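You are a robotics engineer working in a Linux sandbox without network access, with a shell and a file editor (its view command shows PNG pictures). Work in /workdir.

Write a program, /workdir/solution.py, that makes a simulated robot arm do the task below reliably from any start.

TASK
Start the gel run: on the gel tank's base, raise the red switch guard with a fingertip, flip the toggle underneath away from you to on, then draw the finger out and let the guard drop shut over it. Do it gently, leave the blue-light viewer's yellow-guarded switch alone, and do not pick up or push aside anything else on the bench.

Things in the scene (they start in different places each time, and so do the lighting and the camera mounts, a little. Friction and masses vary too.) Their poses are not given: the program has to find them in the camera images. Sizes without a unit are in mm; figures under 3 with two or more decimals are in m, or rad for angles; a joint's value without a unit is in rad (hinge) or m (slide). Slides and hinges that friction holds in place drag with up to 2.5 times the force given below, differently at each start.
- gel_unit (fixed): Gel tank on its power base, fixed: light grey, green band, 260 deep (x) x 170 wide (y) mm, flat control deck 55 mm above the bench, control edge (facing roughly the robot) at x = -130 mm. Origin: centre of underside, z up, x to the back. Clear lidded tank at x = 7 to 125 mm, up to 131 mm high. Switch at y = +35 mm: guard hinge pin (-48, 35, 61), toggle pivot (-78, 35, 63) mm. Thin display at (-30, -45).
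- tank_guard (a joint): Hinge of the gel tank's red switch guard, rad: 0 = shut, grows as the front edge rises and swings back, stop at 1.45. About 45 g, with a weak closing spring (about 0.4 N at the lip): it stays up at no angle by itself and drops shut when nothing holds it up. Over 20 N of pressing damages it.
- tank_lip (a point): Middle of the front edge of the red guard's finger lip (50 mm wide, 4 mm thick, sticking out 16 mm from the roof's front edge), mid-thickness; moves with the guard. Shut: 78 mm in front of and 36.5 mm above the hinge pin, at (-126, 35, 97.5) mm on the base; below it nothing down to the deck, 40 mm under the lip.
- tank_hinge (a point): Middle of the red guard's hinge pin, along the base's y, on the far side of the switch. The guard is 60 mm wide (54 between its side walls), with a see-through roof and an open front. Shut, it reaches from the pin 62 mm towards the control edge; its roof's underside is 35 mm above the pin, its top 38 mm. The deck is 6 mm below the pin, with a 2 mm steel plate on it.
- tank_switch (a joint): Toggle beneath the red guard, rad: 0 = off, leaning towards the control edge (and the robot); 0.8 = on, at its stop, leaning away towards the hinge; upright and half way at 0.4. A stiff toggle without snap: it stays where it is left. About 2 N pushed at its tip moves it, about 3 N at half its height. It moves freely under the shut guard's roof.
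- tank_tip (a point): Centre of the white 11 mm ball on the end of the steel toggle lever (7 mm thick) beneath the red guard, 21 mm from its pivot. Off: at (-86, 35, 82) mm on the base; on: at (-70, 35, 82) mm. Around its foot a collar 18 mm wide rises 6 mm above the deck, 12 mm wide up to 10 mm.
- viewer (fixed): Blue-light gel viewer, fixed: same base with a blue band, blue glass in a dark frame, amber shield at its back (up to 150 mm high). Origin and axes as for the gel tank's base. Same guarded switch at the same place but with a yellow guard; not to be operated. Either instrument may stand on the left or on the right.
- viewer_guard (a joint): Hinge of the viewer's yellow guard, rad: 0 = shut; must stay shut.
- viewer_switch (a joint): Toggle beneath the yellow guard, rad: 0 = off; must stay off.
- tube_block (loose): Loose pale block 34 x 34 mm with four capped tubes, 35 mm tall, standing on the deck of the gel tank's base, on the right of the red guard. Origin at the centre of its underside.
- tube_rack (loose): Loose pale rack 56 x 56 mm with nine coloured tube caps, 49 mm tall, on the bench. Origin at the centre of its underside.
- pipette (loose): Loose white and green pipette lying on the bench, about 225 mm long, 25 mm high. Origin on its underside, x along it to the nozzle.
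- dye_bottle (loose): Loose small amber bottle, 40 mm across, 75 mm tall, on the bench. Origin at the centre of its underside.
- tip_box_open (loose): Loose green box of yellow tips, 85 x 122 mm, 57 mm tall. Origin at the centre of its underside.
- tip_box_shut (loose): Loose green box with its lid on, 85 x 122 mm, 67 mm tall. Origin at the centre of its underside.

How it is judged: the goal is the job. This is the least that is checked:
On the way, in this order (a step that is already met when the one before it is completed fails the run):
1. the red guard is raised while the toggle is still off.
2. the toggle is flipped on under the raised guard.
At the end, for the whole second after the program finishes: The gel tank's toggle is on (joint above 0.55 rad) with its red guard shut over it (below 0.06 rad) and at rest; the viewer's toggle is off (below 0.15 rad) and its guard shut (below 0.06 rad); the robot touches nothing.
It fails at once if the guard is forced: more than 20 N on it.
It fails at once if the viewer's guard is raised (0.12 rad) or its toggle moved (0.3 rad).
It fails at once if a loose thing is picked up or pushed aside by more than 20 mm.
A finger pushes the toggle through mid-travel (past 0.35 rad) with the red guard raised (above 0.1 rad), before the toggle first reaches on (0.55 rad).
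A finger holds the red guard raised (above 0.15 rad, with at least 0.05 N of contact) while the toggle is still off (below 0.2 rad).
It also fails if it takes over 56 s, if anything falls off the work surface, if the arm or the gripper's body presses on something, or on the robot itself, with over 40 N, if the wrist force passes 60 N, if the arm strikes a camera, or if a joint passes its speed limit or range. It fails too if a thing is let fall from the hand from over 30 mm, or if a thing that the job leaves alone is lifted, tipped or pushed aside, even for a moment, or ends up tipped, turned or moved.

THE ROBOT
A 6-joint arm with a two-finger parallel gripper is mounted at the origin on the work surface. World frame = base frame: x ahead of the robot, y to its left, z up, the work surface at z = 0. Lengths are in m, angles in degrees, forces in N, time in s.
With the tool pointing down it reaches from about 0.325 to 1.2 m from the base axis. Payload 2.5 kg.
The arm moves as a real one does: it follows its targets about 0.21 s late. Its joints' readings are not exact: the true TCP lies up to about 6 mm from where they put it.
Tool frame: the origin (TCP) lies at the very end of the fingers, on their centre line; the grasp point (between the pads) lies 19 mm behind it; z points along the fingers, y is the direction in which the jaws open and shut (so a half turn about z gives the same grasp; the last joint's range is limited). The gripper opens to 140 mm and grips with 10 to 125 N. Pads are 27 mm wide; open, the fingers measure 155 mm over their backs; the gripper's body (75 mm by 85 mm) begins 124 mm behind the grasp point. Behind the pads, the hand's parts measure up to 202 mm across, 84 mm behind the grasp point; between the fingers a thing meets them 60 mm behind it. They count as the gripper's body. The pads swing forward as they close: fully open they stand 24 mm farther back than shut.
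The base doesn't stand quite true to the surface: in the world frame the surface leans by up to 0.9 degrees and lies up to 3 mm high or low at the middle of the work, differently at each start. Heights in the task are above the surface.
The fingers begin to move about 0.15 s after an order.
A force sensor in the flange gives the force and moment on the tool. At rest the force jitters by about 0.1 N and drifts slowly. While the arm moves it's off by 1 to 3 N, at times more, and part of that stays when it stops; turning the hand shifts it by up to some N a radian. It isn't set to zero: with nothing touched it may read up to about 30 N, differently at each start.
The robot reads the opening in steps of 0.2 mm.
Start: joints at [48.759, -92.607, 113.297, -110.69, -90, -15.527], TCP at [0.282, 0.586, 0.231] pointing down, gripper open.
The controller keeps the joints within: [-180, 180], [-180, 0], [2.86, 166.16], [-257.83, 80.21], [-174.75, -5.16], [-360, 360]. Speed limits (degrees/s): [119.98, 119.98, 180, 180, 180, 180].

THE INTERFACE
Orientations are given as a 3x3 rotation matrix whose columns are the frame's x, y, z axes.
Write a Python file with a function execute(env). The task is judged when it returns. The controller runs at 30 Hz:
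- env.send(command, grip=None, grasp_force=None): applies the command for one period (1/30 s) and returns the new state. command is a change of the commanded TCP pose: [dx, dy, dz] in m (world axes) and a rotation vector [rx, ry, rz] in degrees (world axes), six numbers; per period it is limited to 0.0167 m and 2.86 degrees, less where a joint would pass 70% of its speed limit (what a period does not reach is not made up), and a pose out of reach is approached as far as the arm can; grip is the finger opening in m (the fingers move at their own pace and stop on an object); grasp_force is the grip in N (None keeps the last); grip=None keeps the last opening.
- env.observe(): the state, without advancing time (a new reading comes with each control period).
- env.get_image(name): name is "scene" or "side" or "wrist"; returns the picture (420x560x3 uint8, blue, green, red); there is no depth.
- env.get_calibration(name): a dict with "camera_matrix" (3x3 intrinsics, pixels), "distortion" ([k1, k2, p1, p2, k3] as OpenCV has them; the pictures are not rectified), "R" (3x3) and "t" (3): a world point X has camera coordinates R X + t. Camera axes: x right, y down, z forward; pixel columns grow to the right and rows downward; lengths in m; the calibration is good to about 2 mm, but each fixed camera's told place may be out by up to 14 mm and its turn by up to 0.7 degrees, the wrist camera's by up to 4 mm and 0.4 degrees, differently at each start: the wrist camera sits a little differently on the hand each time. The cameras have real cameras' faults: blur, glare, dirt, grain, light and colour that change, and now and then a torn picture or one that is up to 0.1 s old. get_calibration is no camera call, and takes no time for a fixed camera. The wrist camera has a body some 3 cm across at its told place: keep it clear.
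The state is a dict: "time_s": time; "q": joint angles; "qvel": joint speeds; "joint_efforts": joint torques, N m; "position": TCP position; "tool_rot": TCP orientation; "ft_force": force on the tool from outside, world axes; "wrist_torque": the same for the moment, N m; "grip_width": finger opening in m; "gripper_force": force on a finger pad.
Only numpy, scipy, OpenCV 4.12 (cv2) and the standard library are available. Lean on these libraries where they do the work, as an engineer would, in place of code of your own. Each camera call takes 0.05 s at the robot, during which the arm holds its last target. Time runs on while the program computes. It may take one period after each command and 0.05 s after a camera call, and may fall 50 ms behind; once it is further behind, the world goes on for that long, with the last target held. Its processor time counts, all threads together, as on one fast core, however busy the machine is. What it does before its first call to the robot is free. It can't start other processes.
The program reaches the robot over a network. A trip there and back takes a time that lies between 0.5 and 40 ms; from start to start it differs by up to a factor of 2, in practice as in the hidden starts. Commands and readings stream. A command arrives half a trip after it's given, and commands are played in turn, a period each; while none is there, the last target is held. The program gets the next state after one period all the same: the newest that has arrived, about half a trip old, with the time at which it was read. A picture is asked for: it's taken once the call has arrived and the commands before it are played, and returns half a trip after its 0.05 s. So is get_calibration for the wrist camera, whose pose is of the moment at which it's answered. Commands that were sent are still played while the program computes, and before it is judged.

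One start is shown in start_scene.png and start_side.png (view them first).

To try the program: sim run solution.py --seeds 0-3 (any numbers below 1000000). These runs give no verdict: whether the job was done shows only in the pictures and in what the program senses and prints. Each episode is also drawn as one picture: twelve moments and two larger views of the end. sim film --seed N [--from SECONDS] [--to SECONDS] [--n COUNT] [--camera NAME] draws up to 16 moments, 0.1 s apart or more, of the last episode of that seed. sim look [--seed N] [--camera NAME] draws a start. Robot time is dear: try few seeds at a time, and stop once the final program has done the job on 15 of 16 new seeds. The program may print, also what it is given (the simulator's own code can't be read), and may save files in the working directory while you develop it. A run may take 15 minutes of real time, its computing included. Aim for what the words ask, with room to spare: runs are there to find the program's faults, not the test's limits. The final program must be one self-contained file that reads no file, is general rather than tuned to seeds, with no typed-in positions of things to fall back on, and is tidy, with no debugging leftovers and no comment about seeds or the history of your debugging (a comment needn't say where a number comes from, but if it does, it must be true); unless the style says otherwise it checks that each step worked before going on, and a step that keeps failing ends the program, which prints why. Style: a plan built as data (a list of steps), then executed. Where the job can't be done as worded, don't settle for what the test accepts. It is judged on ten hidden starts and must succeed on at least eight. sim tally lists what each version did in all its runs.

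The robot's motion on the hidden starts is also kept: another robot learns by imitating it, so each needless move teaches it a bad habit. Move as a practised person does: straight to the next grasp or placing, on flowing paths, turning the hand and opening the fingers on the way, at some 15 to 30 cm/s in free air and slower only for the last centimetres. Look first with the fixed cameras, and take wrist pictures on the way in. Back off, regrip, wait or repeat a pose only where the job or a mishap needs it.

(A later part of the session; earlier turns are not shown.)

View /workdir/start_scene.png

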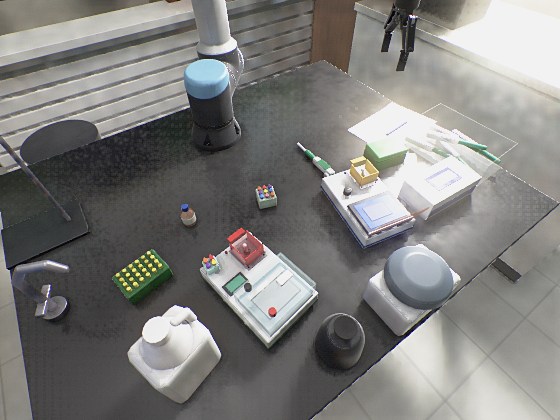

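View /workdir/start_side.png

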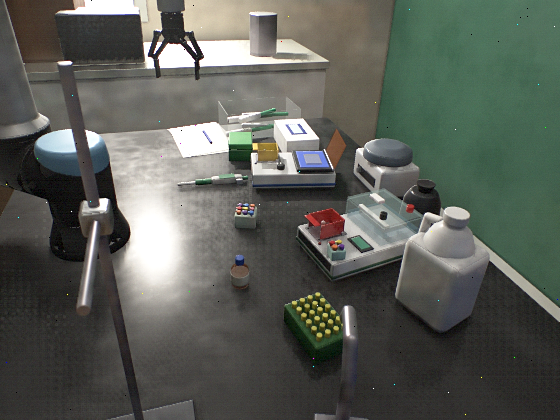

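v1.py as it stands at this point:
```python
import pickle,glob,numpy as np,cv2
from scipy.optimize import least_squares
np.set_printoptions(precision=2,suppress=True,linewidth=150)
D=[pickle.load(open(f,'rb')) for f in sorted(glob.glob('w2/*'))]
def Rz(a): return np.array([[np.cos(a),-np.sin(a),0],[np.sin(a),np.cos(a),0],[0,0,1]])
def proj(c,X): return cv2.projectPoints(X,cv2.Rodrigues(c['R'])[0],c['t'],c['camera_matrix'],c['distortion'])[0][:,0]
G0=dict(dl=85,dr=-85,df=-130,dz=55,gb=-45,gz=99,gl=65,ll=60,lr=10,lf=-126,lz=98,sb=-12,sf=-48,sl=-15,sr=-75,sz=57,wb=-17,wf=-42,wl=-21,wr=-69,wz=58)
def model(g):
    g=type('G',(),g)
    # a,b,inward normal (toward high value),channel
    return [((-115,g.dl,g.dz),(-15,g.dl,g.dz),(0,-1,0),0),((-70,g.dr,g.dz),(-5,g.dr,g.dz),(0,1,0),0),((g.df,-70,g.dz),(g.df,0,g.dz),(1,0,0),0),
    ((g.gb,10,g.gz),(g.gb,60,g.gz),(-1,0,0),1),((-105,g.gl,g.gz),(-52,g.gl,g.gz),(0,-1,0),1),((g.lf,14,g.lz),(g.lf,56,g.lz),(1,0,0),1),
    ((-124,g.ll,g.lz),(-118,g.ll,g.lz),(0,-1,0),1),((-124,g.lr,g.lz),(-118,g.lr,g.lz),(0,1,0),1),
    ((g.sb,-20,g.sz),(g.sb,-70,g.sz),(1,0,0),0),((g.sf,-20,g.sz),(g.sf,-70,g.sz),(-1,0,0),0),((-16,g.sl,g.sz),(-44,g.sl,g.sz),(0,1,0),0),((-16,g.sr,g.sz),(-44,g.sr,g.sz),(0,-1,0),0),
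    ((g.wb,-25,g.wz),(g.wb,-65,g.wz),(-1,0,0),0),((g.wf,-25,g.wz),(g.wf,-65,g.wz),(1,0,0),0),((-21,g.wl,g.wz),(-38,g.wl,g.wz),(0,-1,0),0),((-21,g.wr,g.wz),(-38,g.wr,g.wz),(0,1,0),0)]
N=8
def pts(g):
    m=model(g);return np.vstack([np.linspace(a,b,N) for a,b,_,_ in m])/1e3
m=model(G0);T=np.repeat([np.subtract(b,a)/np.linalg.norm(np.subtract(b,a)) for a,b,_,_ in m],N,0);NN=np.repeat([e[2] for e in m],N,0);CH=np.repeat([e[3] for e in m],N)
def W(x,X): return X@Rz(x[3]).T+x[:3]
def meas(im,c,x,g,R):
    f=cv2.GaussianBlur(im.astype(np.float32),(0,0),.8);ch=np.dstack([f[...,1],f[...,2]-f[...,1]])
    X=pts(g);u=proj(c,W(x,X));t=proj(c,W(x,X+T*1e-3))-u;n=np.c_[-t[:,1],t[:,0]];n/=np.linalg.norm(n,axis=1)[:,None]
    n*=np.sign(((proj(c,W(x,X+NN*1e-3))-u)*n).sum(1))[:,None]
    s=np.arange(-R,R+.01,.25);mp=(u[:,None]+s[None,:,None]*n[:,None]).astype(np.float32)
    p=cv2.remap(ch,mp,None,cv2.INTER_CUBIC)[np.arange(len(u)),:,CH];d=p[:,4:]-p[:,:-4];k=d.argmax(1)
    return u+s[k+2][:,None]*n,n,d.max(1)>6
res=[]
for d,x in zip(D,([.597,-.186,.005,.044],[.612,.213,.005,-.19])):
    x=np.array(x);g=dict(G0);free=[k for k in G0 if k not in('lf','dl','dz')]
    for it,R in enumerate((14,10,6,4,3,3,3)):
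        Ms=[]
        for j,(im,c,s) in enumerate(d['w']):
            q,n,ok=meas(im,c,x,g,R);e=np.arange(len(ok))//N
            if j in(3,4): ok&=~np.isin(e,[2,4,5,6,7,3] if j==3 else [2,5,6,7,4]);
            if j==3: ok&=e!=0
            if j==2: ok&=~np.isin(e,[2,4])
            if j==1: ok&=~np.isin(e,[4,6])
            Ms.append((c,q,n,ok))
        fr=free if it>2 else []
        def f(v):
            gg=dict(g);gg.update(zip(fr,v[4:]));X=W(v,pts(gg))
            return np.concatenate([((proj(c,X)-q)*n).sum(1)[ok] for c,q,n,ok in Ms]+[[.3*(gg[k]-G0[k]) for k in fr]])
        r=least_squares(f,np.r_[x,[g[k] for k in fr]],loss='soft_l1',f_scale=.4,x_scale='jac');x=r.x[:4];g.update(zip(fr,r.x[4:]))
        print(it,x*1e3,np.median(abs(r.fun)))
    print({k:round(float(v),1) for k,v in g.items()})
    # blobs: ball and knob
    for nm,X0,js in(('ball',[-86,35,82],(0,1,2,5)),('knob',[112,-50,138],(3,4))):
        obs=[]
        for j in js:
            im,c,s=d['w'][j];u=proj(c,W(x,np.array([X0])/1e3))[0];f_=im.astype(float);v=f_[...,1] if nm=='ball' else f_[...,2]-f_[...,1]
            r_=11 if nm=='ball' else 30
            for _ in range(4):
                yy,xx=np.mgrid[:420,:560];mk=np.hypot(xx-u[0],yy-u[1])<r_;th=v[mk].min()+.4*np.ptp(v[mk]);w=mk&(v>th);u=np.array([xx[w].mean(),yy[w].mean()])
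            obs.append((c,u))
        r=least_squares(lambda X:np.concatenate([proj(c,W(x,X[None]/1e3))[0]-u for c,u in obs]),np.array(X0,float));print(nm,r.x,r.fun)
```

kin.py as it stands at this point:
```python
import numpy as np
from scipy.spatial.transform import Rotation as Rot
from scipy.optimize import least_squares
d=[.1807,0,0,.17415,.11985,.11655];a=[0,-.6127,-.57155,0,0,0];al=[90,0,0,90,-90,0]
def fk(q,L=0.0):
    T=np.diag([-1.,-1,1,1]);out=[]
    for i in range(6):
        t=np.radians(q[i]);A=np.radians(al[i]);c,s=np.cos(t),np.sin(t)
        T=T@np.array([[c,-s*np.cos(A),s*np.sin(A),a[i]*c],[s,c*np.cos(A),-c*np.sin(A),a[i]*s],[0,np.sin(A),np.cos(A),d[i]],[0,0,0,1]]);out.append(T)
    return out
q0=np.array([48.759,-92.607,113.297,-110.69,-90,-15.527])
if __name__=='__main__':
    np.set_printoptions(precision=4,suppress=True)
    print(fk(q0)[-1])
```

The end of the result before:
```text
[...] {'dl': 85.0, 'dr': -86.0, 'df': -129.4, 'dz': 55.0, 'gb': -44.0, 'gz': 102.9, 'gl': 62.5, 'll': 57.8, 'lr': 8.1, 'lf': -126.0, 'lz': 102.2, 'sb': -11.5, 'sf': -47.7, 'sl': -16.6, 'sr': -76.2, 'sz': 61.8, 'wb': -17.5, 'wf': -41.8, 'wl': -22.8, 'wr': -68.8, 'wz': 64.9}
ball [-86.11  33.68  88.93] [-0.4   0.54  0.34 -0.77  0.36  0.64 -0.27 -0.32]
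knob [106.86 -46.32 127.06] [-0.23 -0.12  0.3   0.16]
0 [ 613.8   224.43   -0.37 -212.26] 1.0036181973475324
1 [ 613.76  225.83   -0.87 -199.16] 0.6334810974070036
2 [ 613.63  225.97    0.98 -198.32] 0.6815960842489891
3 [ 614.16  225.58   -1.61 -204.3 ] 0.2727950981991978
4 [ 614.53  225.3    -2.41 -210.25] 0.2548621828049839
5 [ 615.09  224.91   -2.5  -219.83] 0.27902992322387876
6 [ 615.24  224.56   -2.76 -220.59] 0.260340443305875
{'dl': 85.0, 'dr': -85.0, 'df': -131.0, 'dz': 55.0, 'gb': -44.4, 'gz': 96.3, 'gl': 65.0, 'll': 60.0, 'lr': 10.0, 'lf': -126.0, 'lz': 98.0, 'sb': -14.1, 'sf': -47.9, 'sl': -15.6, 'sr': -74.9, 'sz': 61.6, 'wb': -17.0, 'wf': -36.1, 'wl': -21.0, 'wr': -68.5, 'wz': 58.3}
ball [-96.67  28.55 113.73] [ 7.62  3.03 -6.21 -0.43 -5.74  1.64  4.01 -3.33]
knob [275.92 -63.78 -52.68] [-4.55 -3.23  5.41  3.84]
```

```bash
cd /workdir; sed -i "s/\[.612,.213,.005,-.19\]/[.615,.220,.0,-.21]/; s/not in('lf','dl','dz')/not in('lf','gl','gz')/; s/dz=55/dz=51/; s/(14,10,6,4,3,3,3)/(14,10,8,6,4,3,3,3)/" v1.py; python3 v1.py; sed -i 's/\[.615,.220,.0,-.21\]/[.618,.218,.0,-.2]/' v1.py; python3 v1.py | tail -5
```

```text
0 [ 597.31 -184.78   -2.22   44.47] 0.6910130586977806
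1 [ 597.57 -184.37   -3.15   46.29] 0.6415409892033209
2 [ 597.54 -184.32   -3.1    46.59] 0.7103536131168402
3 [ 597.2  -185.83   -3.42   41.37] 0.36496999125004864
4 [ 597.18 -185.79   -3.54   41.54] 0.2963102028105087
5 [ 597.15 -185.78   -3.55   41.68] 0.27491928258849313
6 [ 597.19 -185.75   -3.7    41.47] 0.290934526558845
7 [ 597.18 -185.79   -3.54   41.47] 0.27802653286189566
{'dl': 87.7, 'dr': -83.6, 'df': -129.3, 'dz': 50.5, 'gb': -44.0, 'gz': 99.0, 'gl': 65.0, 'll': 60.3, 'lr': 10.7, 'lf': -126.0, 'lz': 98.1, 'sb': -11.6, 'sf': -47.7, 'sl': -14.1, 'sr': -73.7, 'sz': 57.9, 'wb': -17.5, 'wf': -41.7, 'wl': -20.3, 'wr': -66.3, 'wz': 60.7}
ball [-86.11  36.23  84.91] [-0.4   0.54  0.34 -0.77  0.36  0.64 -0.27 -0.32]
knob [106.85 -43.82 123.05] [-0.23 -0.12  0.3   0.16]
0 [ 614.61  225.43   -1.5  -206.33] 0.6793156050155151
1 [ 614.49  225.64   -1.38 -200.88] 0.5714328075338511
2 [ 614.34  225.75    0.11 -199.24] 0.6764799961699384
3 [ 614.86  225.15   -2.32 -212.99] 0.263114452275814
4 [ 615.    224.97   -3.47 -217.73] 0.2737188434815867
5 [ 615.21  224.83   -3.66 -222.07] 0.27585195500703047
6 [ 615.05  224.63   -3.53 -220.  ] 0.257928833572189
7 [ 614.98  224.59   -3.28 -220.68] 0.2728517865936678
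{'dl': 85.0, 'dr': -85.0, 'df': -129.9, 'dz': 51.0, 'gb': -45.2, 'gz': 99.0, 'gl': 65.0, 'll': 60.0, 'lr': 10.0, 'lf': -126.0, 'lz': 98.0, 'sb': -13.8, 'sf': -48.1, 'sl': -15.6, 'sr': -74.9, 'sz': 61.7, 'wb': -17.0, 'wf': -36.0, 'wl': -21.0, 'wr': -68.5, 'wz': 59.0}
ball [-96.93  28.44 114.69] [ 7.56  3.26 -6.05 -0.51 -5.66  1.41  3.86 -3.26]
knob [276.34 -63.61 -52.4 ] [-4.56 -3.22  5.41  3.84]
6 [ 614.99  224.63   -3.26 -218.82] 0.26753168898547014
7 [ 614.9   224.95   -3.15 -219.16] 0.2657555239843237
{'dl': 85.0, 'dr': -85.0, 'df': -129.9, 'dz': 51.0, 'gb': -44.9, 'gz': 99.0, 'gl': 65.0, 'll': 60.0, 'lr': 10.0, 'lf': -126.0, 'lz': 98.0, 'sb': -13.9, 'sf': -48.4, 'sl': -15.0, 'sr': -75.2, 'sz': 61.7, 'wb': -17.0, 'wf': -35.8, 'wl': -21.0, 'wr': -68.8, 'wz': 58.6}
ball [-96.77  28.27 114.46] [ 7.59  3.25 -6.03 -0.58 -5.63  1.5   3.8  -3.26]
knob [277.75 -63.42 -54.36] [-4.54 -3.18  5.4   3.79]
```

```bash
cd /workdir; cat >> v1.py <<'E'
    for im,c,s in d['w']:
        o=cv2.resize(im,None,fx=2,fy=2,interpolation=cv2.INTER_CUBIC);U=proj(c,W(x,pts(g)))
        for u in U: cv2.circle(o,tuple(int(v) for v in (u*2+.5)*16),24,(255,0,0),-1,cv2.LINE_AA,4)
        cx=int(U[:,0].mean()*2);res.append(o[100:640,cx-300:cx+300])
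cv2.imwrite('pics/c.png',np.vstack([np.hstack(res[i:i+3]) for i in (0,6,9)]))
E
python3 v1.py >/dev/null
```

View /workdir/pics/c.png

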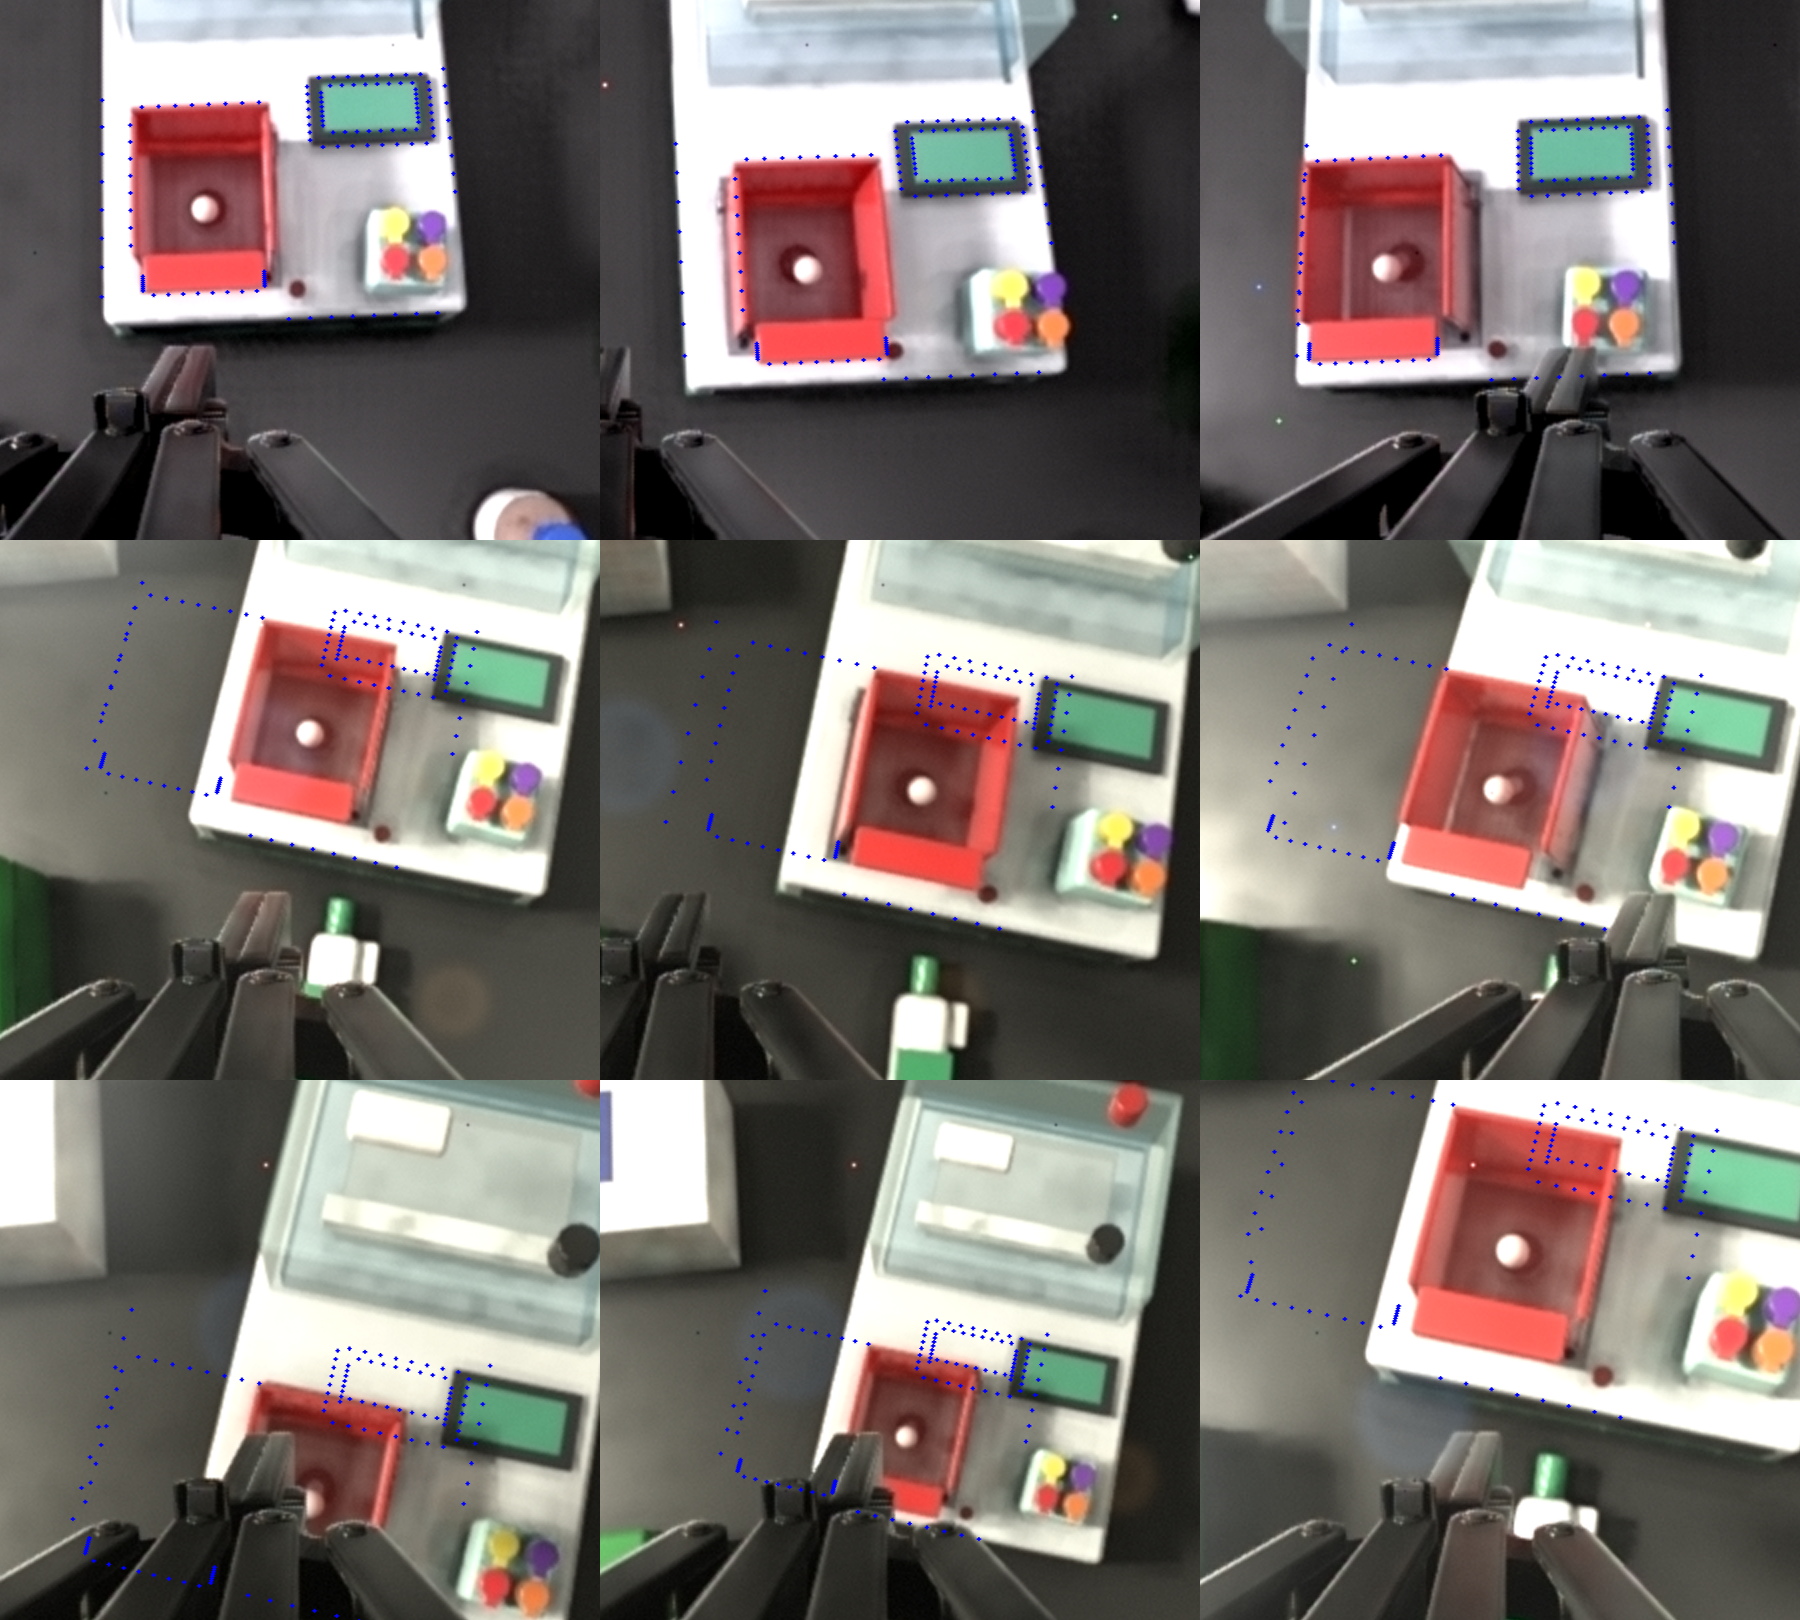

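```bash
cd /workdir; sed -i 's/\[.618,.218,.0,-.2\]/[.605,.172,.0,-.21]/' v1.py; python3 v1.py | tail -5
```

```text
6 [ 602.87  172.22   -5.33 -207.36] 0.26866056988393705
7 [ 603.    172.26   -5.35 -206.79] 0.25520223116744434
{'dl': 85.7, 'dr': -82.7, 'df': -130.2, 'dz': 57.0, 'gb': -42.8, 'gz': 99.0, 'gl': 65.0, 'll': 59.1, 'lr': 10.3, 'lf': -126.0, 'lz': 102.6, 'sb': -11.4, 'sf': -47.6, 'sl': -14.6, 'sr': -76.6, 'sz': 58.6, 'wb': -17.9, 'wf': -42.0, 'wl': -20.9, 'wr': -66.8, 'wz': 62.9}
ball [-86.07  35.74  87.87] [ 0.04 -0.02 -0.02 -0.18  0.22  0.73 -0.2  -0.45]
knob [106.35 -43.72 124.68] [ 0.09  0.14 -0.11 -0.19]
Traceback (most recent call last):
  File "/workdir/v1.py", line 61, in <module>
    cv2.imwrite('pics/c.png',np.vstack([np.hstack(res[i:i+3]) for i in (0,6,9)]))
                             ~~~~~~~~~^^^^^^^^^^^^^^^^^^^^^^^^^^^^^^^^^^^^^^^^^^
ValueError: all the input array dimensions except for the concatenation axis must match exactly, but along dimension 1, the array at index 0 has size 1800 and the array at index 1 has size 1797
```

```bash
cd /workdir; python3 - <<'E'
s=open('v1.py').read().split('res=[]')[0]
s=s.replace("gz=99","gz=96,gbz=96,fz=51").replace("lz=98","lz=95.5").replace("(g.gb,10,g.gz),(g.gb,60,g.gz)","(g.gb,10,g.gbz),(g.gb,60,g.gbz)").replace("(g.df,-70,g.dz),(g.df,0,g.dz)","(g.df,-70,g.fz),(g.df,0,g.fz)")
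s=s.replace("g.ll,g.lz","g.ll,99").replace("g.lr,g.lz","g.lr,99")
s=s.replace("def W(x,X): return X@Rz(x[3]).T+x[:3]","from scipy.spatial.transform import Rotation as Rot\ndef W(x,X): return X@Rot.from_euler('ZYX',x[3:6]).as_matrix().T+x[:3]")
s+='''
xs=np.array([[.597,-.185,0,.042,0,0],[.603,.172,0,-.207,0,0]]);g=dict(G0);free=[k for k in G0 if k not in('lf','lz','gl','dl','dr','ll','lr')]
def ball(im,u):
    v=im[...,1].astype(float)
    for _ in range(4):
        yy,xx=np.mgrid[:420,:560];mk=np.hypot(xx-u[0],yy-u[1])<11;th=v[mk].min()+.3*np.ptp(v[mk]);w=mk&(v>th);u=np.array([xx[w].mean(),yy[w].mean()])
    return u
B=np.array([[-.086,.035,.082]])
for it,R in enumerate((8,6,4,3,3,3)):
    Ms=[];Bs=[]
    for i,d in enumerate(D):
        for j,(im,c,s) in enumerate(d['w']):
            q,n,ok=meas(im,c,xs[i],g,R);e=np.arange(len(ok))//N
            if j in(3,4): ok&=~np.isin(e,[0,2,4,5,6,7,3] if j==3 else [2,5,6,7,4]);
            if j==2: ok&=~np.isin(e,[0,2])
            if j==1: ok&=~np.isin(e,[4,6])
            Ms.append((i,c,q,n,ok))
            if j in(0,1,2,5): Bs.append((i,c,ball(im,proj(c,W(xs[i],B))[0])))
    fr=free if it>1 else []
    def f(v):
        gg=dict(g);gg.update(zip(fr,v[12:]));X=pts(gg);x=v[:12].reshape(2,6)
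        return np.concatenate([((proj(c,W(x[i],X))-q)*n).sum(1)[ok] for i,c,q,n,ok in Ms]+[proj(c,W(x[i],B))[0]-u for i,c,u in Bs]+[[.3*(gg[k]-G0[k]) for k in fr]])
    r=least_squares(f,np.r_[xs.ravel(),[g[k] for k in fr]],loss='soft_l1',f_scale=.4,x_scale='jac');xs=r.x[:12].reshape(2,6);g.update(zip(fr,r.x[12:]))
print(xs*1e3,np.median(abs(r.fun)));print({k:round(float(v),1) for k,v in g.items()})
for i,c,u in Bs: print(i,proj(c,W(xs[i],B))[0]-u)
for i,c,q,n,ok in Ms:
    e=((proj(c,W(xs[i],pts(g)))-q)*n).sum(1);e[~ok]=np.nan;print(i,np.median(e.reshape(-1,N),1).round(1))
for i in (0,1): print(W(xs[i],B)*1e3)
'''
open('v2.py','w').write(s)
E
python3 v2.py
```

```text
[[ 600.13 -182.9    -2.44   43.13  -24.04   20.91]
 [ 604.95  173.91   -3.07 -202.76   -4.88   16.68]] 0.277099182186741
{'dl': 85.0, 'dr': -85.0, 'df': -131.5, 'dz': 52.4, 'gb': -43.9, 'gz': 98.7, 'gbz': 96.7, 'fz': 55.5, 'gl': 65.0, 'll': 60.0, 'lr': 10.0, 'lf': -126.0, 'lz': 95.5, 'sb': -13.4, 'sf': -49.3, 'sl': -15.5, 'sr': -75.6, 'sz': 58.2, 'wb': -19.4, 'wf': -43.4, 'wl': -21.7, 'wr': -67.8, 'wz': 61.6}
0 [0.2 0.4]
0 [-0.14 -1.22]
0 [1.61 0.11]
0 [ 0.43 -0.24]
1 [0.88 0.19]
1 [-0.5  -0.16]
1 [1.92 0.54]
1 [ 0.93 -0.01]
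0 [-0.   0.4 -0.5  0.5 -0.8 -0.6  1.2  0.2 -0.5  0.5  0.5 -0.3  0.5 -0.5 -0.5  0.5]
0 [ 1.4 -0.   0.3 -1.   nan  0.8  nan -0.3  0.9 -0.6 -1.   0.7 -0.7  0.6  0.8 -0.8]
0 [ nan  0.5  nan  0.5  0.8 -0.1 -0.3 -0.7 -0.8  0.8  0.2  0.2  1.  -0.7 -0.3  0.3]
0 [ nan  0.2  nan  nan  nan  nan  nan  nan  0.8 -0.3  0.3  0.2 -0.2  0.5  0.   0.3]
0 [ nan -0.5  nan -0.4  nan  nan  nan  nan  0.3  0.  -0.2  0.7  0.   0.2  0.5 -0.5]
0 [-0.3  0.1  0.  -0.1 -0.8  0.  -1.  -0.3 -0.3 -0.2  0.3  0.2  0.  -0.2 -0.2  0.2]
1 [ 0.  -0.   0.  -0.2 -0.8  0.5 -0.7 -0.3  0.2 -0.4  0.1  0.1 -0.3  0.1 -0.2  0. ]
1 [-0.2  1.  -0.2  0.8  nan -0.4  nan  0.2  0.   0.   0.3 -1.1 -0.   0.2 -0.5  0.5]
1 [ nan -0.5  nan  0.1  1.2 -1.   0.  -1.3 -0.2  0.5 -0.6 -2.1  0.4 -0.5  0.4 -0.5]
1 [ nan -0.5  nan  nan  nan  nan  nan  nan -0.2  0.5 -0.5 -1.2  0.5 -0.4  0.3 -0.3]
1 [ 0.4 -0.5  nan  0.3  nan  nan  nan  nan  0.3 -0.  -0.1  0.1 -0.   0.   0.  -0.2]
1 [-0.1 -0.   0.  -0.4 -1.   0.5 -1.  -0.5  0.2 -0.5  0.  -2.5 -0.4  0.3 -0.2 -0. ]
[[ 510.82 -153.44   78.18]]
[[527.09 224.24  79.08]]
```

```bash
cd /workdir; cat > solution.py <<'E'
"""Start the gel run: raise the red guard, flip the toggle under it, let the guard shut.

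The shut jaws serve as one finger. Their leading edge scoops up the guard's lip, slides in
while the lip rests on the pads, pushes the toggle to its stop and draws out again, which
lowers the guard. The fixed cameras find the tank; the wrist camera refines its pose on the
way in and checks the guard and the toggle; the force sensor finds the toggle's stop.

Points "on the tank" are in mm in the frame of its base. World points are in m.
"""
from collections import deque
from dataclasses import dataclass
from typing import Callable

import cv2
import numpy as np
from scipy.interpolate import CubicHermiteSpline
from scipy.optimize import least_squares
from scipy.spatial.transform import Rotation, Slerp

MM = 1e-3
PERIOD = 1 / 30
CAMERA_CALL = 0.05
ATTEMPTS = 3

# ---- The hand
LEADING_EDGE = np.array([13.5, 0, 0]) * MM  # corner of the pads that does the work, tool frame
GRIP_FORCE = 30.0
BUMP_FORCE = 12.0       # N; more than this near the switch is a collision
MAX_TURN_RATE = 40.0    # degrees/s, mean over a move

# ---- The tank
SWITCH_Y = 35.0
HINGE = np.array([-48.0, SWITCH_Y, 61.0])
PIVOT = np.array([-78.0, SWITCH_Y, 63.0])
LEVER = 21.0
TOGGLE_UPRIGHT, TOGGLE_ON = 0.4, 0.6
GUARD_RAISED, GUARD_SHUT = 0.2, 0.1
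GUARD_CENTRE = np.array([-82.0, SWITCH_Y, 85.0])
LID_KNOB = np.array([106.0, -44.0, 121.0])
DISPLAY = np.array([-30.0, -45.0, 58.0])

# ---- The push
PUSH_SPEED = 12.0       # mm/s
STOP_X = -75.5          # where the leading edge stands with the toggle at its stop
STOP_SLACK = 6.0        # mm either side of STOP_X in which the stop is expected
STOP_FORCE = 10.0


class StepFailed(Exception):
    """A step did not have its effect."""


# ======================================================================== geometry

@dataclass(frozen=True)
class TankPose:
    origin: np.ndarray
    yaw: float

    @property
    def rotation(self):
        return Rotation.from_euler("z", self.yaw)

    def to_world(self, points):
        return self.rotation.apply(np.asarray(points) * MM) + self.origin

    def to_tank(self, points):
        return self.rotation.inv().apply(points - self.origin) / MM

    @staticmethod
    def through(point, world_point, yaw):
        """The pose with this yaw that puts a point of the tank at world_point."""
        return TankPose(world_point - TankPose(np.zeros(3), yaw).to_world(point), yaw)


def swung(points, axle, angle):
    """Points on the tank, turned about a y axle so that their tops move to the back."""
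    return Rotation.from_euler("y", angle).apply(np.asarray(points) - axle) + axle


# ======================================================================== vision

LIGHT, RED = 0, 1


class View:
    """A picture together with the pose and the optics of its camera."""

    def __init__(self, image, calibration):
        self.calibration = calibration
        self.blue, self.green, self.red = cv2.split(
            cv2.GaussianBlur(image.astype(np.float32), (0, 0), 0.8))
        self.layers = cv2.merge([self.green, self.red - self.green])  # LIGHT, RED

    def project(self, points):
        c = self.calibration
        local = np.reshape(points, (-1, 3)) @ c["R"].T + c["t"]
        pixels = cv2.projectPoints(local, np.zeros(3), np.zeros(3),
                                   c["camera_matrix"], c["distortion"])[0]
        pixels[np.hypot(local[:, 0], local[:, 1]) > 1.3 * local[:, 2]] = -1e3
        return pixels.reshape(np.shape(points)[:-1] + (2,))

    def sample(self, layer, points):
        """A layer's values at a 2-D array of world points; zero outside the picture."""
        return cv2.remap(layer, self.project(points).astype(np.float32), None, cv2.INTER_LINEAR)

    def redness(self):
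        """High for red; nil for yellow, amber and grey, whatever the brightness."""
        excess = self.red - self.green - np.abs(self.green - self.blue)
        return np.maximum(excess / (self.red + 30), 0)

    def greenness(self):
        return np.maximum((self.green - self.red) / (self.green + 30), 0)


@dataclass(frozen=True)
class Outline:
    """Points along edges of the tank, with each edge's run, its high side and its layer."""
    points: np.ndarray
    along: np.ndarray
    high_side: np.ndarray
    layer: np.ndarray

    @staticmethod
    def of(edges, spacing=4.0):
        rows = []
        for start, end, high_side, layer in edges:
            run = np.subtract(end, start)
            length = np.linalg.norm(run)
            rows += [(point, run / length, high_side, layer)
                     for point in np.linspace(start, end, 2 + int(length / spacing))]
        return Outline(*map(np.array, zip(*rows)))

    def contrast(self, view, tank, reach):
        """Steps in value across the projected edges, at offsets of up to reach pixels.

        Returns the pixels, their normals, the offsets and one row of steps per point.
        """
        pixels, ahead, aside = view.project(np.array(
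            [tank.to_world(self.points + shift) for shift in (0, self.along, self.high_side)]))
        normals = (ahead - pixels)[:, ::-1] * [-1, 1]
        normals /= np.linalg.norm(normals, axis=1, keepdims=True) + 1e-9
        normals *= np.sign(np.sum(normals * (aside - pixels), axis=1, keepdims=True))
        offsets = np.arange(-reach - 1, reach + 1.01, 0.25)
        probes = pixels[:, None] + offsets[:, None] * normals[:, None]
        profiles = cv2.remap(view.layers, probes.astype(np.float32), None, cv2.INTER_CUBIC)
        profiles = profiles[np.arange(len(pixels)), :, self.layer]
        return pixels, normals, offsets[4:-4], profiles[:, 8:] - profiles[:, :-8]


def display_edges(depth, width, z, bright_inside):
    """The four sides of a rectangle centred on the display, short of their corners."""
    centre, half = np.array([*DISPLAY[:2], z]), np.diag([depth / 2, width / 2, 0])
    edges = []
    for out, run in ((half[0], half[1]), (-half[0], half[1]),
                     (half[1], half[0]), (-half[1], half[0])):
        side = out / np.linalg.norm(out) * (-1 if bright_inside else 1)
        edges.append((centre + out - 0.75 * run, centre + out + 0.75 * run, side, LIGHT))
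    return edges


GUARD_EDGES = [
    ((-44, 9, 97), (-44, 61, 97), (-1, 0, 0), RED),         # top of the back wall
    ((-106, 65, 98), (-50, 65, 98), (0, -1, 0), RED),       # top of the left wall
    ((-126, 13, 95.5), (-126, 57, 95.5), (1, 0, 0), RED),   # front of the lip
    ((-124, 60, 99), (-116, 60, 99), (0, -1, 0), RED),      # ends of the lip
    ((-124, 10, 99), (-116, 10, 99), (0, 1, 0), RED),
]
BASE_EDGES = [
    ((-120, 85, 52), (-15, 85, 52), (0, -1, 0), LIGHT),
    ((-75, -85, 52), (-5, -85, 52), (0, 1, 0), LIGHT),
    ((-130, -70, 52), (-130, 0, 52), (1, 0, 0), LIGHT),
    *display_edges(36, 60, 57, bright_inside=False),
    *display_edges(24, 46, 60, bright_inside=True),
]
GUARD_OUTLINE = Outline.of(GUARD_EDGES)
TANK_OUTLINE = Outline.of(GUARD_EDGES + BASE_EDGES)


def find_guard(views, x_range, y_range, height, cell=0.005):
    """World point of the reddest guard-sized patch that the views show at this height."""
    grid = np.stack(np.meshgrid(np.arange(*x_range, cell), np.arange(*y_range, cell), [height]),
                    axis=-1)[:, :, 0]
    top_view = sum(np.sqrt(view.sample(view.redness(), grid)) for view in views) / len(views)
    patches = cv2.GaussianBlur(top_view, (0, 0), 0.02 / cell)
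    best = np.unravel_index(patches.argmax(), patches.shape)
    if patches[best] < 0.15:
        raise StepFailed("no red guard is in sight")
    return grid[best]


def find_tank(views):
    """Rough pose from the fixed cameras: the guard, then the turn that best explains
    where the lid's red knob and the green display are seen."""
    guard = find_guard(views, (0.3, 0.95), (-0.6, 0.6), GUARD_CENTRE[2] * MM)
    yaws = np.radians(np.arange(-60, 60.1, 1.0))
    turns = Rotation.from_euler("z", yaws[:, None])

    def evidence(colour, landmark):
        places = guard + turns.apply((landmark - GUARD_CENTRE) * MM)[None]
        return sum(view.sample(cv2.GaussianBlur(colour(view), (0, 0), 3), places)[0]
                   for view in views)

    score = evidence(View.redness, LID_KNOB) + evidence(View.greenness, DISPLAY)
    return TankPose.through(GUARD_CENTRE, guard, yaws[score.argmax()])


def fit_tank(view, tank, reaches):
    """Pose that lays the tank's outline on the edges in a wrist picture.

    Glare widens whatever is bright, so that widening is fitted along with the pose.
    """
    outline = TANK_OUTLINE
    widening = np.where(outline.layer == LIGHT, 1.0, -1.0)

    def pose_of(values):
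        return TankPose(values[:3] * MM, np.radians(values[3]))

    values = np.array([*tank.origin / MM, np.degrees(tank.yaw), 0.0])
    for reach in reaches:
        pixels, normals, offsets, steps = outline.contrast(view, pose_of(values), reach)
        found = pixels + offsets[steps.argmax(axis=1), None] * normals
        seen = steps.max(axis=1) > 8

        def misses(v):
            gaps = view.project(pose_of(v).to_world(outline.points)) - found
            return np.where(seen, np.sum(gaps * normals, axis=1) - v[4] * widening, 0)

        fit = least_squares(misses, values, loss="soft_l1", f_scale=0.5, max_nfev=5)
        values = fit.x
    matched = np.mean(seen & (np.abs(fit.fun) < 1.5))
    if matched < 0.7:
        raise StepFailed(f"only {matched:.0%} of the tank's outline fits the wrist picture")
    return pose_of(values)


def sight_tank(view, rough):
    """Fit the tank in a wrist picture, from a pose that may be some centimetres out."""
    x, y, z = rough.to_world(GUARD_CENTRE)
    guard = find_guard([view], (x - 0.08, x + 0.08), (y - 0.08, y + 0.08), z, cell=0.002)
    return fit_tank(view, TankPose.through(GUARD_CENTRE, guard, rough.yaw), (12, 8, 5, 3))


def guard_angle(view, tank):
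    """The hinge angle at which the guard's outline meets the most red contrast."""
    def contrast(angle):
        turn = Rotation.from_euler("y", angle)
        outline = Outline(swung(GUARD_OUTLINE.points, HINGE, angle),
                          turn.apply(GUARD_OUTLINE.along), turn.apply(GUARD_OUTLINE.high_side),
                          GUARD_OUTLINE.layer)
        return outline.contrast(view, tank, 2)[3].max(axis=1).sum()

    return max(np.arange(0, 0.8, 0.04), key=contrast)


def toggle_angle(view, tank):
    """The lever angle at which the white ball stands out most from the dark around it."""
    angles = np.arange(-0.1, 0.91, 0.025)
    balls = tank.to_world(swung(PIVOT + [0, 0, LEVER], PIVOT, angles[:, None] - TOGGLE_UPRIGHT))
    around = np.linspace(0, 2 * np.pi, 16, endpoint=False)
    ring = np.column_stack([np.cos(around), np.sin(around), 0 * around]) * MM
    inside, outside = (view.sample(view.green, balls[:, None] + radius * ring).mean(axis=1)
                       for radius in (3.5, 7.5))
    return angles[np.argmax(inside - outside)]


# ======================================================================== motion

@dataclass(frozen=True)
class Waypoint:
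    """A place for the leading edge in the switch's plane, on the tank."""
    x: float
    z: float
    pitch: float                # degrees that the fingers point below the level
    pace: float                 # mean speed on the way there, mm/s
    velocity: tuple = (0, 0)    # (x, z) speed in passing, mm/s

    def in_world(self, tank):
        # At pitch 0 the fingers point along the tank's x, with the camera on top.
        level = Rotation.from_matrix([[0, 0, 1], [0, -1, 0], [1, 0, 0]])
        hand = tank.rotation * Rotation.from_euler("y", self.pitch, degrees=True) * level
        velocity = tank.rotation.apply([self.velocity[0], 0, self.velocity[1]]) * MM
        return tank.to_world([self.x, SWITCH_Y, self.z]), hand, velocity


class Arm:
    """Streams smooth moves of the pads' leading edge, with the jaws shut."""

    def __init__(self, env):
        self.env = env
        self.state = env.observe()
        self.forces = deque([self.state["ft_force"]], maxlen=8)
        self.adopt_measured_pose()
        self.lens = env.get_calibration("wrist")
        self.mount_turn = self.lens["R"] @ self.state["tool_rot"]
        self.mount_shift = self.lens["R"] @ self.state["position"] + self.lens["t"]

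    def adopt_measured_pose(self):
        self.edge = self.measured_edge()
        self.hand = Rotation.from_matrix(self.state["tool_rot"])
        self.velocity = np.zeros(3)

    def measured_edge(self):
        return self.state["position"] + self.state["tool_rot"] @ LEADING_EDGE

    def force(self, samples):
        return np.mean(list(self.forces)[-samples:], axis=0)

    def command(self, edge, hand):
        shift = edge - hand.apply(LEADING_EDGE) - (self.edge - self.hand.apply(LEADING_EDGE))
        turn = (hand * self.hand.inv()).as_rotvec(degrees=True)
        self.state = self.env.send([*shift, *turn], grip=0.0, grasp_force=GRIP_FORCE)
        self.edge, self.hand = edge, hand
        self.forces.append(self.state["ft_force"])

    def halt(self):
        """Drop the lead that the target has over the arm."""
        self.command(self.measured_edge(), self.hand)
        self.velocity = np.zeros(3)

    def settle(self):
        for _ in range(18):
            self.command(self.edge, self.hand)
        self.adopt_measured_pose()

    def glide(self, waypoint, tank, guarded):
        edge, hand, velocity = waypoint.in_world(tank)
        duration = max(np.linalg.norm(edge - self.edge) / (waypoint.pace * MM),
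                       np.degrees((hand * self.hand.inv()).magnitude()) / MAX_TURN_RATE)
        count = max(round(duration / PERIOD), 3)
        path = CubicHermiteSpline([0, count * PERIOD], [self.edge, edge],
                                  [self.velocity, velocity])
        turn = Slerp([0, 1], Rotation.concatenate([self.hand, hand]))
        unloaded = self.force(8)
        for tick in range(1, count + 1):
            share = tick / count
            self.command(path(tick * PERIOD), turn(min(share ** 2 * (3 - 2 * share), 1)))
            if guarded and np.linalg.norm(self.force(2) - unloaded) > BUMP_FORCE:
                self.halt()
                raise StepFailed("the finger bumped into something")
        self.velocity = velocity

    def look(self):
        """A wrist picture, with the camera posed as it was when the picture was taken."""
        before = self.env.observe()
        image = self.env.get_image("wrist")
        self.state = after = self.env.observe()
        span = max(after["time_s"] - before["time_s"], CAMERA_CALL)
        share = 1 - CAMERA_CALL / span
        position = before["position"] + share * (after["position"] - before["position"])
        hand = Slerp([0, 1], Rotation.from_matrix([before["tool_rot"], after["tool_rot"]]))(share)
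        turn = self.mount_turn @ hand.as_matrix().T
        return View(image, {**self.lens, "R": turn, "t": self.mount_shift - turn @ position})


# ======================================================================== the job

class Job:
    """The arm, what is known of the tank, and the actions that end the plan's steps."""

    def __init__(self, env):
        self.env = env
        self.arm = Arm(env)
        self.tank = None

    def in_pictures(self, judge, tries=3):
        """Judge wrist pictures until one passes: a picture may be torn or stale."""
        for left in reversed(range(tries)):
            try:
                return judge(self.arm.look())
            except StepFailed:
                self.arm.velocity = np.zeros(3)
                if not left:
                    raise

    def survey(self):
        self.tank = find_tank([View(self.env.get_image(name), self.env.get_calibration(name))
                               for name in ("scene", "side")])

    def sight(self):
        self.tank = self.in_pictures(lambda view: sight_tank(view, self.tank))

    def confirm(self):
        """Refit the tank until two pictures in a row agree on where the toggle is."""
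        def agrees(view):
            previous, self.tank = self.tank, fit_tank(view, self.tank, (10, 5, 3))
            gap = np.linalg.norm(previous.to_tank(self.tank.to_world(PIVOT)) - PIVOT)
            if gap > 3:
                raise StepFailed(f"the wrist pictures disagree by {gap:.0f} mm")

        self.in_pictures(agrees, tries=5)

    def check_raised(self):
        def raised(view):
            angle = guard_angle(view, self.tank)
            if angle < GUARD_RAISED:
                raise StepFailed(f"the guard is only at {angle:.2f} rad")

        self.in_pictures(raised)

    def push_toggle(self):
        """Push on until the toggle's stop is felt."""
        arm = self.arm
        forward = self.tank.rotation.apply([1, 0, 0])
        unloaded = arm.force(8)
        while True:
            arm.command(arm.edge + forward * PUSH_SPEED * MM * PERIOD, arm.hand)
            x = self.tank.to_tank(arm.measured_edge())[0]
            resistance = (unloaded - arm.force(2)) @ forward
            if resistance > STOP_FORCE or x > STOP_X + STOP_SLACK:
                break
        arm.halt()

    def check_started(self):
        def started(view):
            tank = fit_tank(view, self.tank, (8, 5, 3))
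            guard, toggle = guard_angle(view, tank), toggle_angle(view, tank)
            if guard > GUARD_SHUT or toggle < TOGGLE_ON:
                raise StepFailed(f"the guard is at {guard:.2f} rad, the toggle at {toggle:.2f}")
            print(f"The run is started: toggle at {toggle:.2f} rad, guard at {guard:.2f} rad.")

        self.in_pictures(started)


@dataclass(frozen=True)
class Step:
    name: str
    path: tuple = ()
    finish: Callable = None     # the Job method that completes and checks the step
    guarded: bool = False       # stop the move on a bump
    way_out: tuple = ()         # after a failure: the path to a clear place,
    resume_at: str = None       # and the step to go on from (by default this one)


ABOVE = Waypoint(-170, 150, 62, 210, (35, -80))
BEFORE_LIP = Waypoint(-139, 84, 62, 75)
UNDER_LIP = Waypoint(-120, 86, 62, 35, (25, 35))
LIP_RAISED = Waypoint(-100, 113, 76, 40, (8, 0))
BEFORE_TOGGLE = Waypoint(-97, 78.5, 76, 40, (PUSH_SPEED, 0))
GUARD_DOWN = Waypoint(-128, 82, 76, 50, (-55, 20))
CLEAR = Waypoint(-160, 135, 76, 90)
DRAW_OUT = (GUARD_DOWN, CLEAR)

PLAN = [
    Step("find the tank", finish=Job.survey),
    Step("fly in", (ABOVE,), Job.sight),
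    Step("line up", (BEFORE_LIP,), Job.confirm, True, (ABOVE,), "fly in"),
    Step("raise the guard", (UNDER_LIP, LIP_RAISED), Job.check_raised, True, DRAW_OUT, "line up"),
    Step("flip the toggle", (BEFORE_TOGGLE,), Job.push_toggle, True, DRAW_OUT, "line up"),
    Step("draw out", DRAW_OUT, Job.check_started, resume_at="line up"),
]


def execute(env):
    job = Job(env)
    names = [step.name for step in PLAN]
    index = failures = 0
    while index < len(PLAN):
        step = PLAN[index]
        try:
            for waypoint in step.path:
                job.arm.glide(waypoint, job.tank, step.guarded)
            step.finish(job)
            index += 1
        except StepFailed as reason:
            failures += 1
            print(f"Step '{step.name}' failed: {reason}.")
            for waypoint in step.way_out:
                job.arm.glide(waypoint, job.tank, guarded=False)
            job.arm.settle()
            if failures == ATTEMPTS:
                print(f"Giving up after {failures} failures.")
                return
            index = names.index(step.resume_at or step.name)
E
cat > t1.py <<'E'
import pickle,glob,time,numpy as np,cv2
from solution import *
import solution as S
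np.set_printoptions(precision=1,suppress=True)
for f in sorted(glob.glob('data/p*'))+sorted(glob.glob('w/*'))+sorted(glob.glob('w2/*')):
    d=pickle.load(open(f,'rb'));t0=time.process_time()
    V=[View(*d[n]) for n in('scene','side')];T=find_tank(V);print(f,T.to_world(PIVOT)*1e3,round(np.degrees(T.yaw),1),round(time.process_time()-t0,3))
    for im,c,s in d.get('w',[]):
        t0=time.process_time();v=View(im,c)
        try: P=sight_tank(v,T);t1=time.process_time()-t0;print('    ',P.to_world(PIVOT)*1e3,round(np.degrees(P.yaw),1),round(t1,3),guard_angle(v,P),round(toggle_angle(v,P),2))
        except StepFailed as e: print('    ',e)
E
OMP_NUM_THREADS=1 python3 t1.py
```

```text
data/p0_1001.pkl [553.9 224.   63. ] -14.0 0.03
data/p1_1000.pkl [ 543.9 -174.2   63. ] 12.0 0.021
data/p2_999.pkl [ 534.  -159.9   63. ] 1.0 0.018
data/p3_998.pkl [568.8 243.7  63. ] -19.0 0.019
data/p4_1570.pkl [583.9 234.   63. ] -15.0 0.019
data/p5_1625.pkl [ 529.  -160.3   63. ] -5.0 0.019
data/p6_1630.pkl [564.  239.4  63. ] -9.0 0.019
data/p7_1633.pkl [ 543.9 -110.8   63. ] -11.0 0.019
w/0.5256_-0.1577.pkl [ 534.  -159.9   63. ] 1.0 0.019
     [ 519.1 -153.    60.2] 2.3 0.022 0.0 0.02
     [ 518.8 -152.6   59.8] 2.4 0.017 0.0 -0.0
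w/0.5347_0.2355.pkl [553.9 224.   63. ] -14.0 0.021
     [535.9 223.1  57.8] -12.4 0.017 0.0 -0.0
     [535.8 223.2  58.2] -12.3 0.018 0.0 0.02
w/0.5408_-0.1743.pkl [ 543.9 -174.2   63. ] 12.0 0.019
     [ 529.8 -165.    58. ] 12.3 0.018 0.0 0.02
     [ 529.7 -164.6   57.7] 12.2 0.016 0.0 -0.0
w/0.5498_0.2451.pkl [568.8 243.7  63. ] -19.0 0.018
     [559.3 225.7  62.5] -13.9 0.018 0.0 0.02
     [559.8 225.3  62.2] -13.9 0.017 0.0 0.02
w2/0.5256_-0.1577.pkl [ 534.  -159.9   63. ] 1.0 0.018
     [ 518.5 -152.8   60.4] 2.4 0.017 0.0 0.02
     only 45% of the tank's outline fits the wrist picture
     [ 519.3 -153.8   60.9] 2.2 0.013 0.0 -0.03
     only 17% of the tank's outline fits the wrist picture
     [ 518.4 -151.8   59.2] 2.2 0.016 0.04 0.02
     [ 518.1 -152.8   60. ] 2.5 0.017 0.0 0.02
w2/0.5347_0.2355.pkl [553.9 224.   63. ] -14.0 0.02
     [534.9 223.2  59.2] -12.1 0.017 0.0 0.02
     only 41% of the tank's outline fits the wrist picture
     [535.5 224.2  60.1] -12.2 0.018 0.0 -0.0
     only 47% of the tank's outline fits the wrist picture
     [535.7 223.9  59.6] -12.7 0.015 0.04 -0.05
     [534.9 223.2  59.2] -12.1 0.017 0.0 0.02
```

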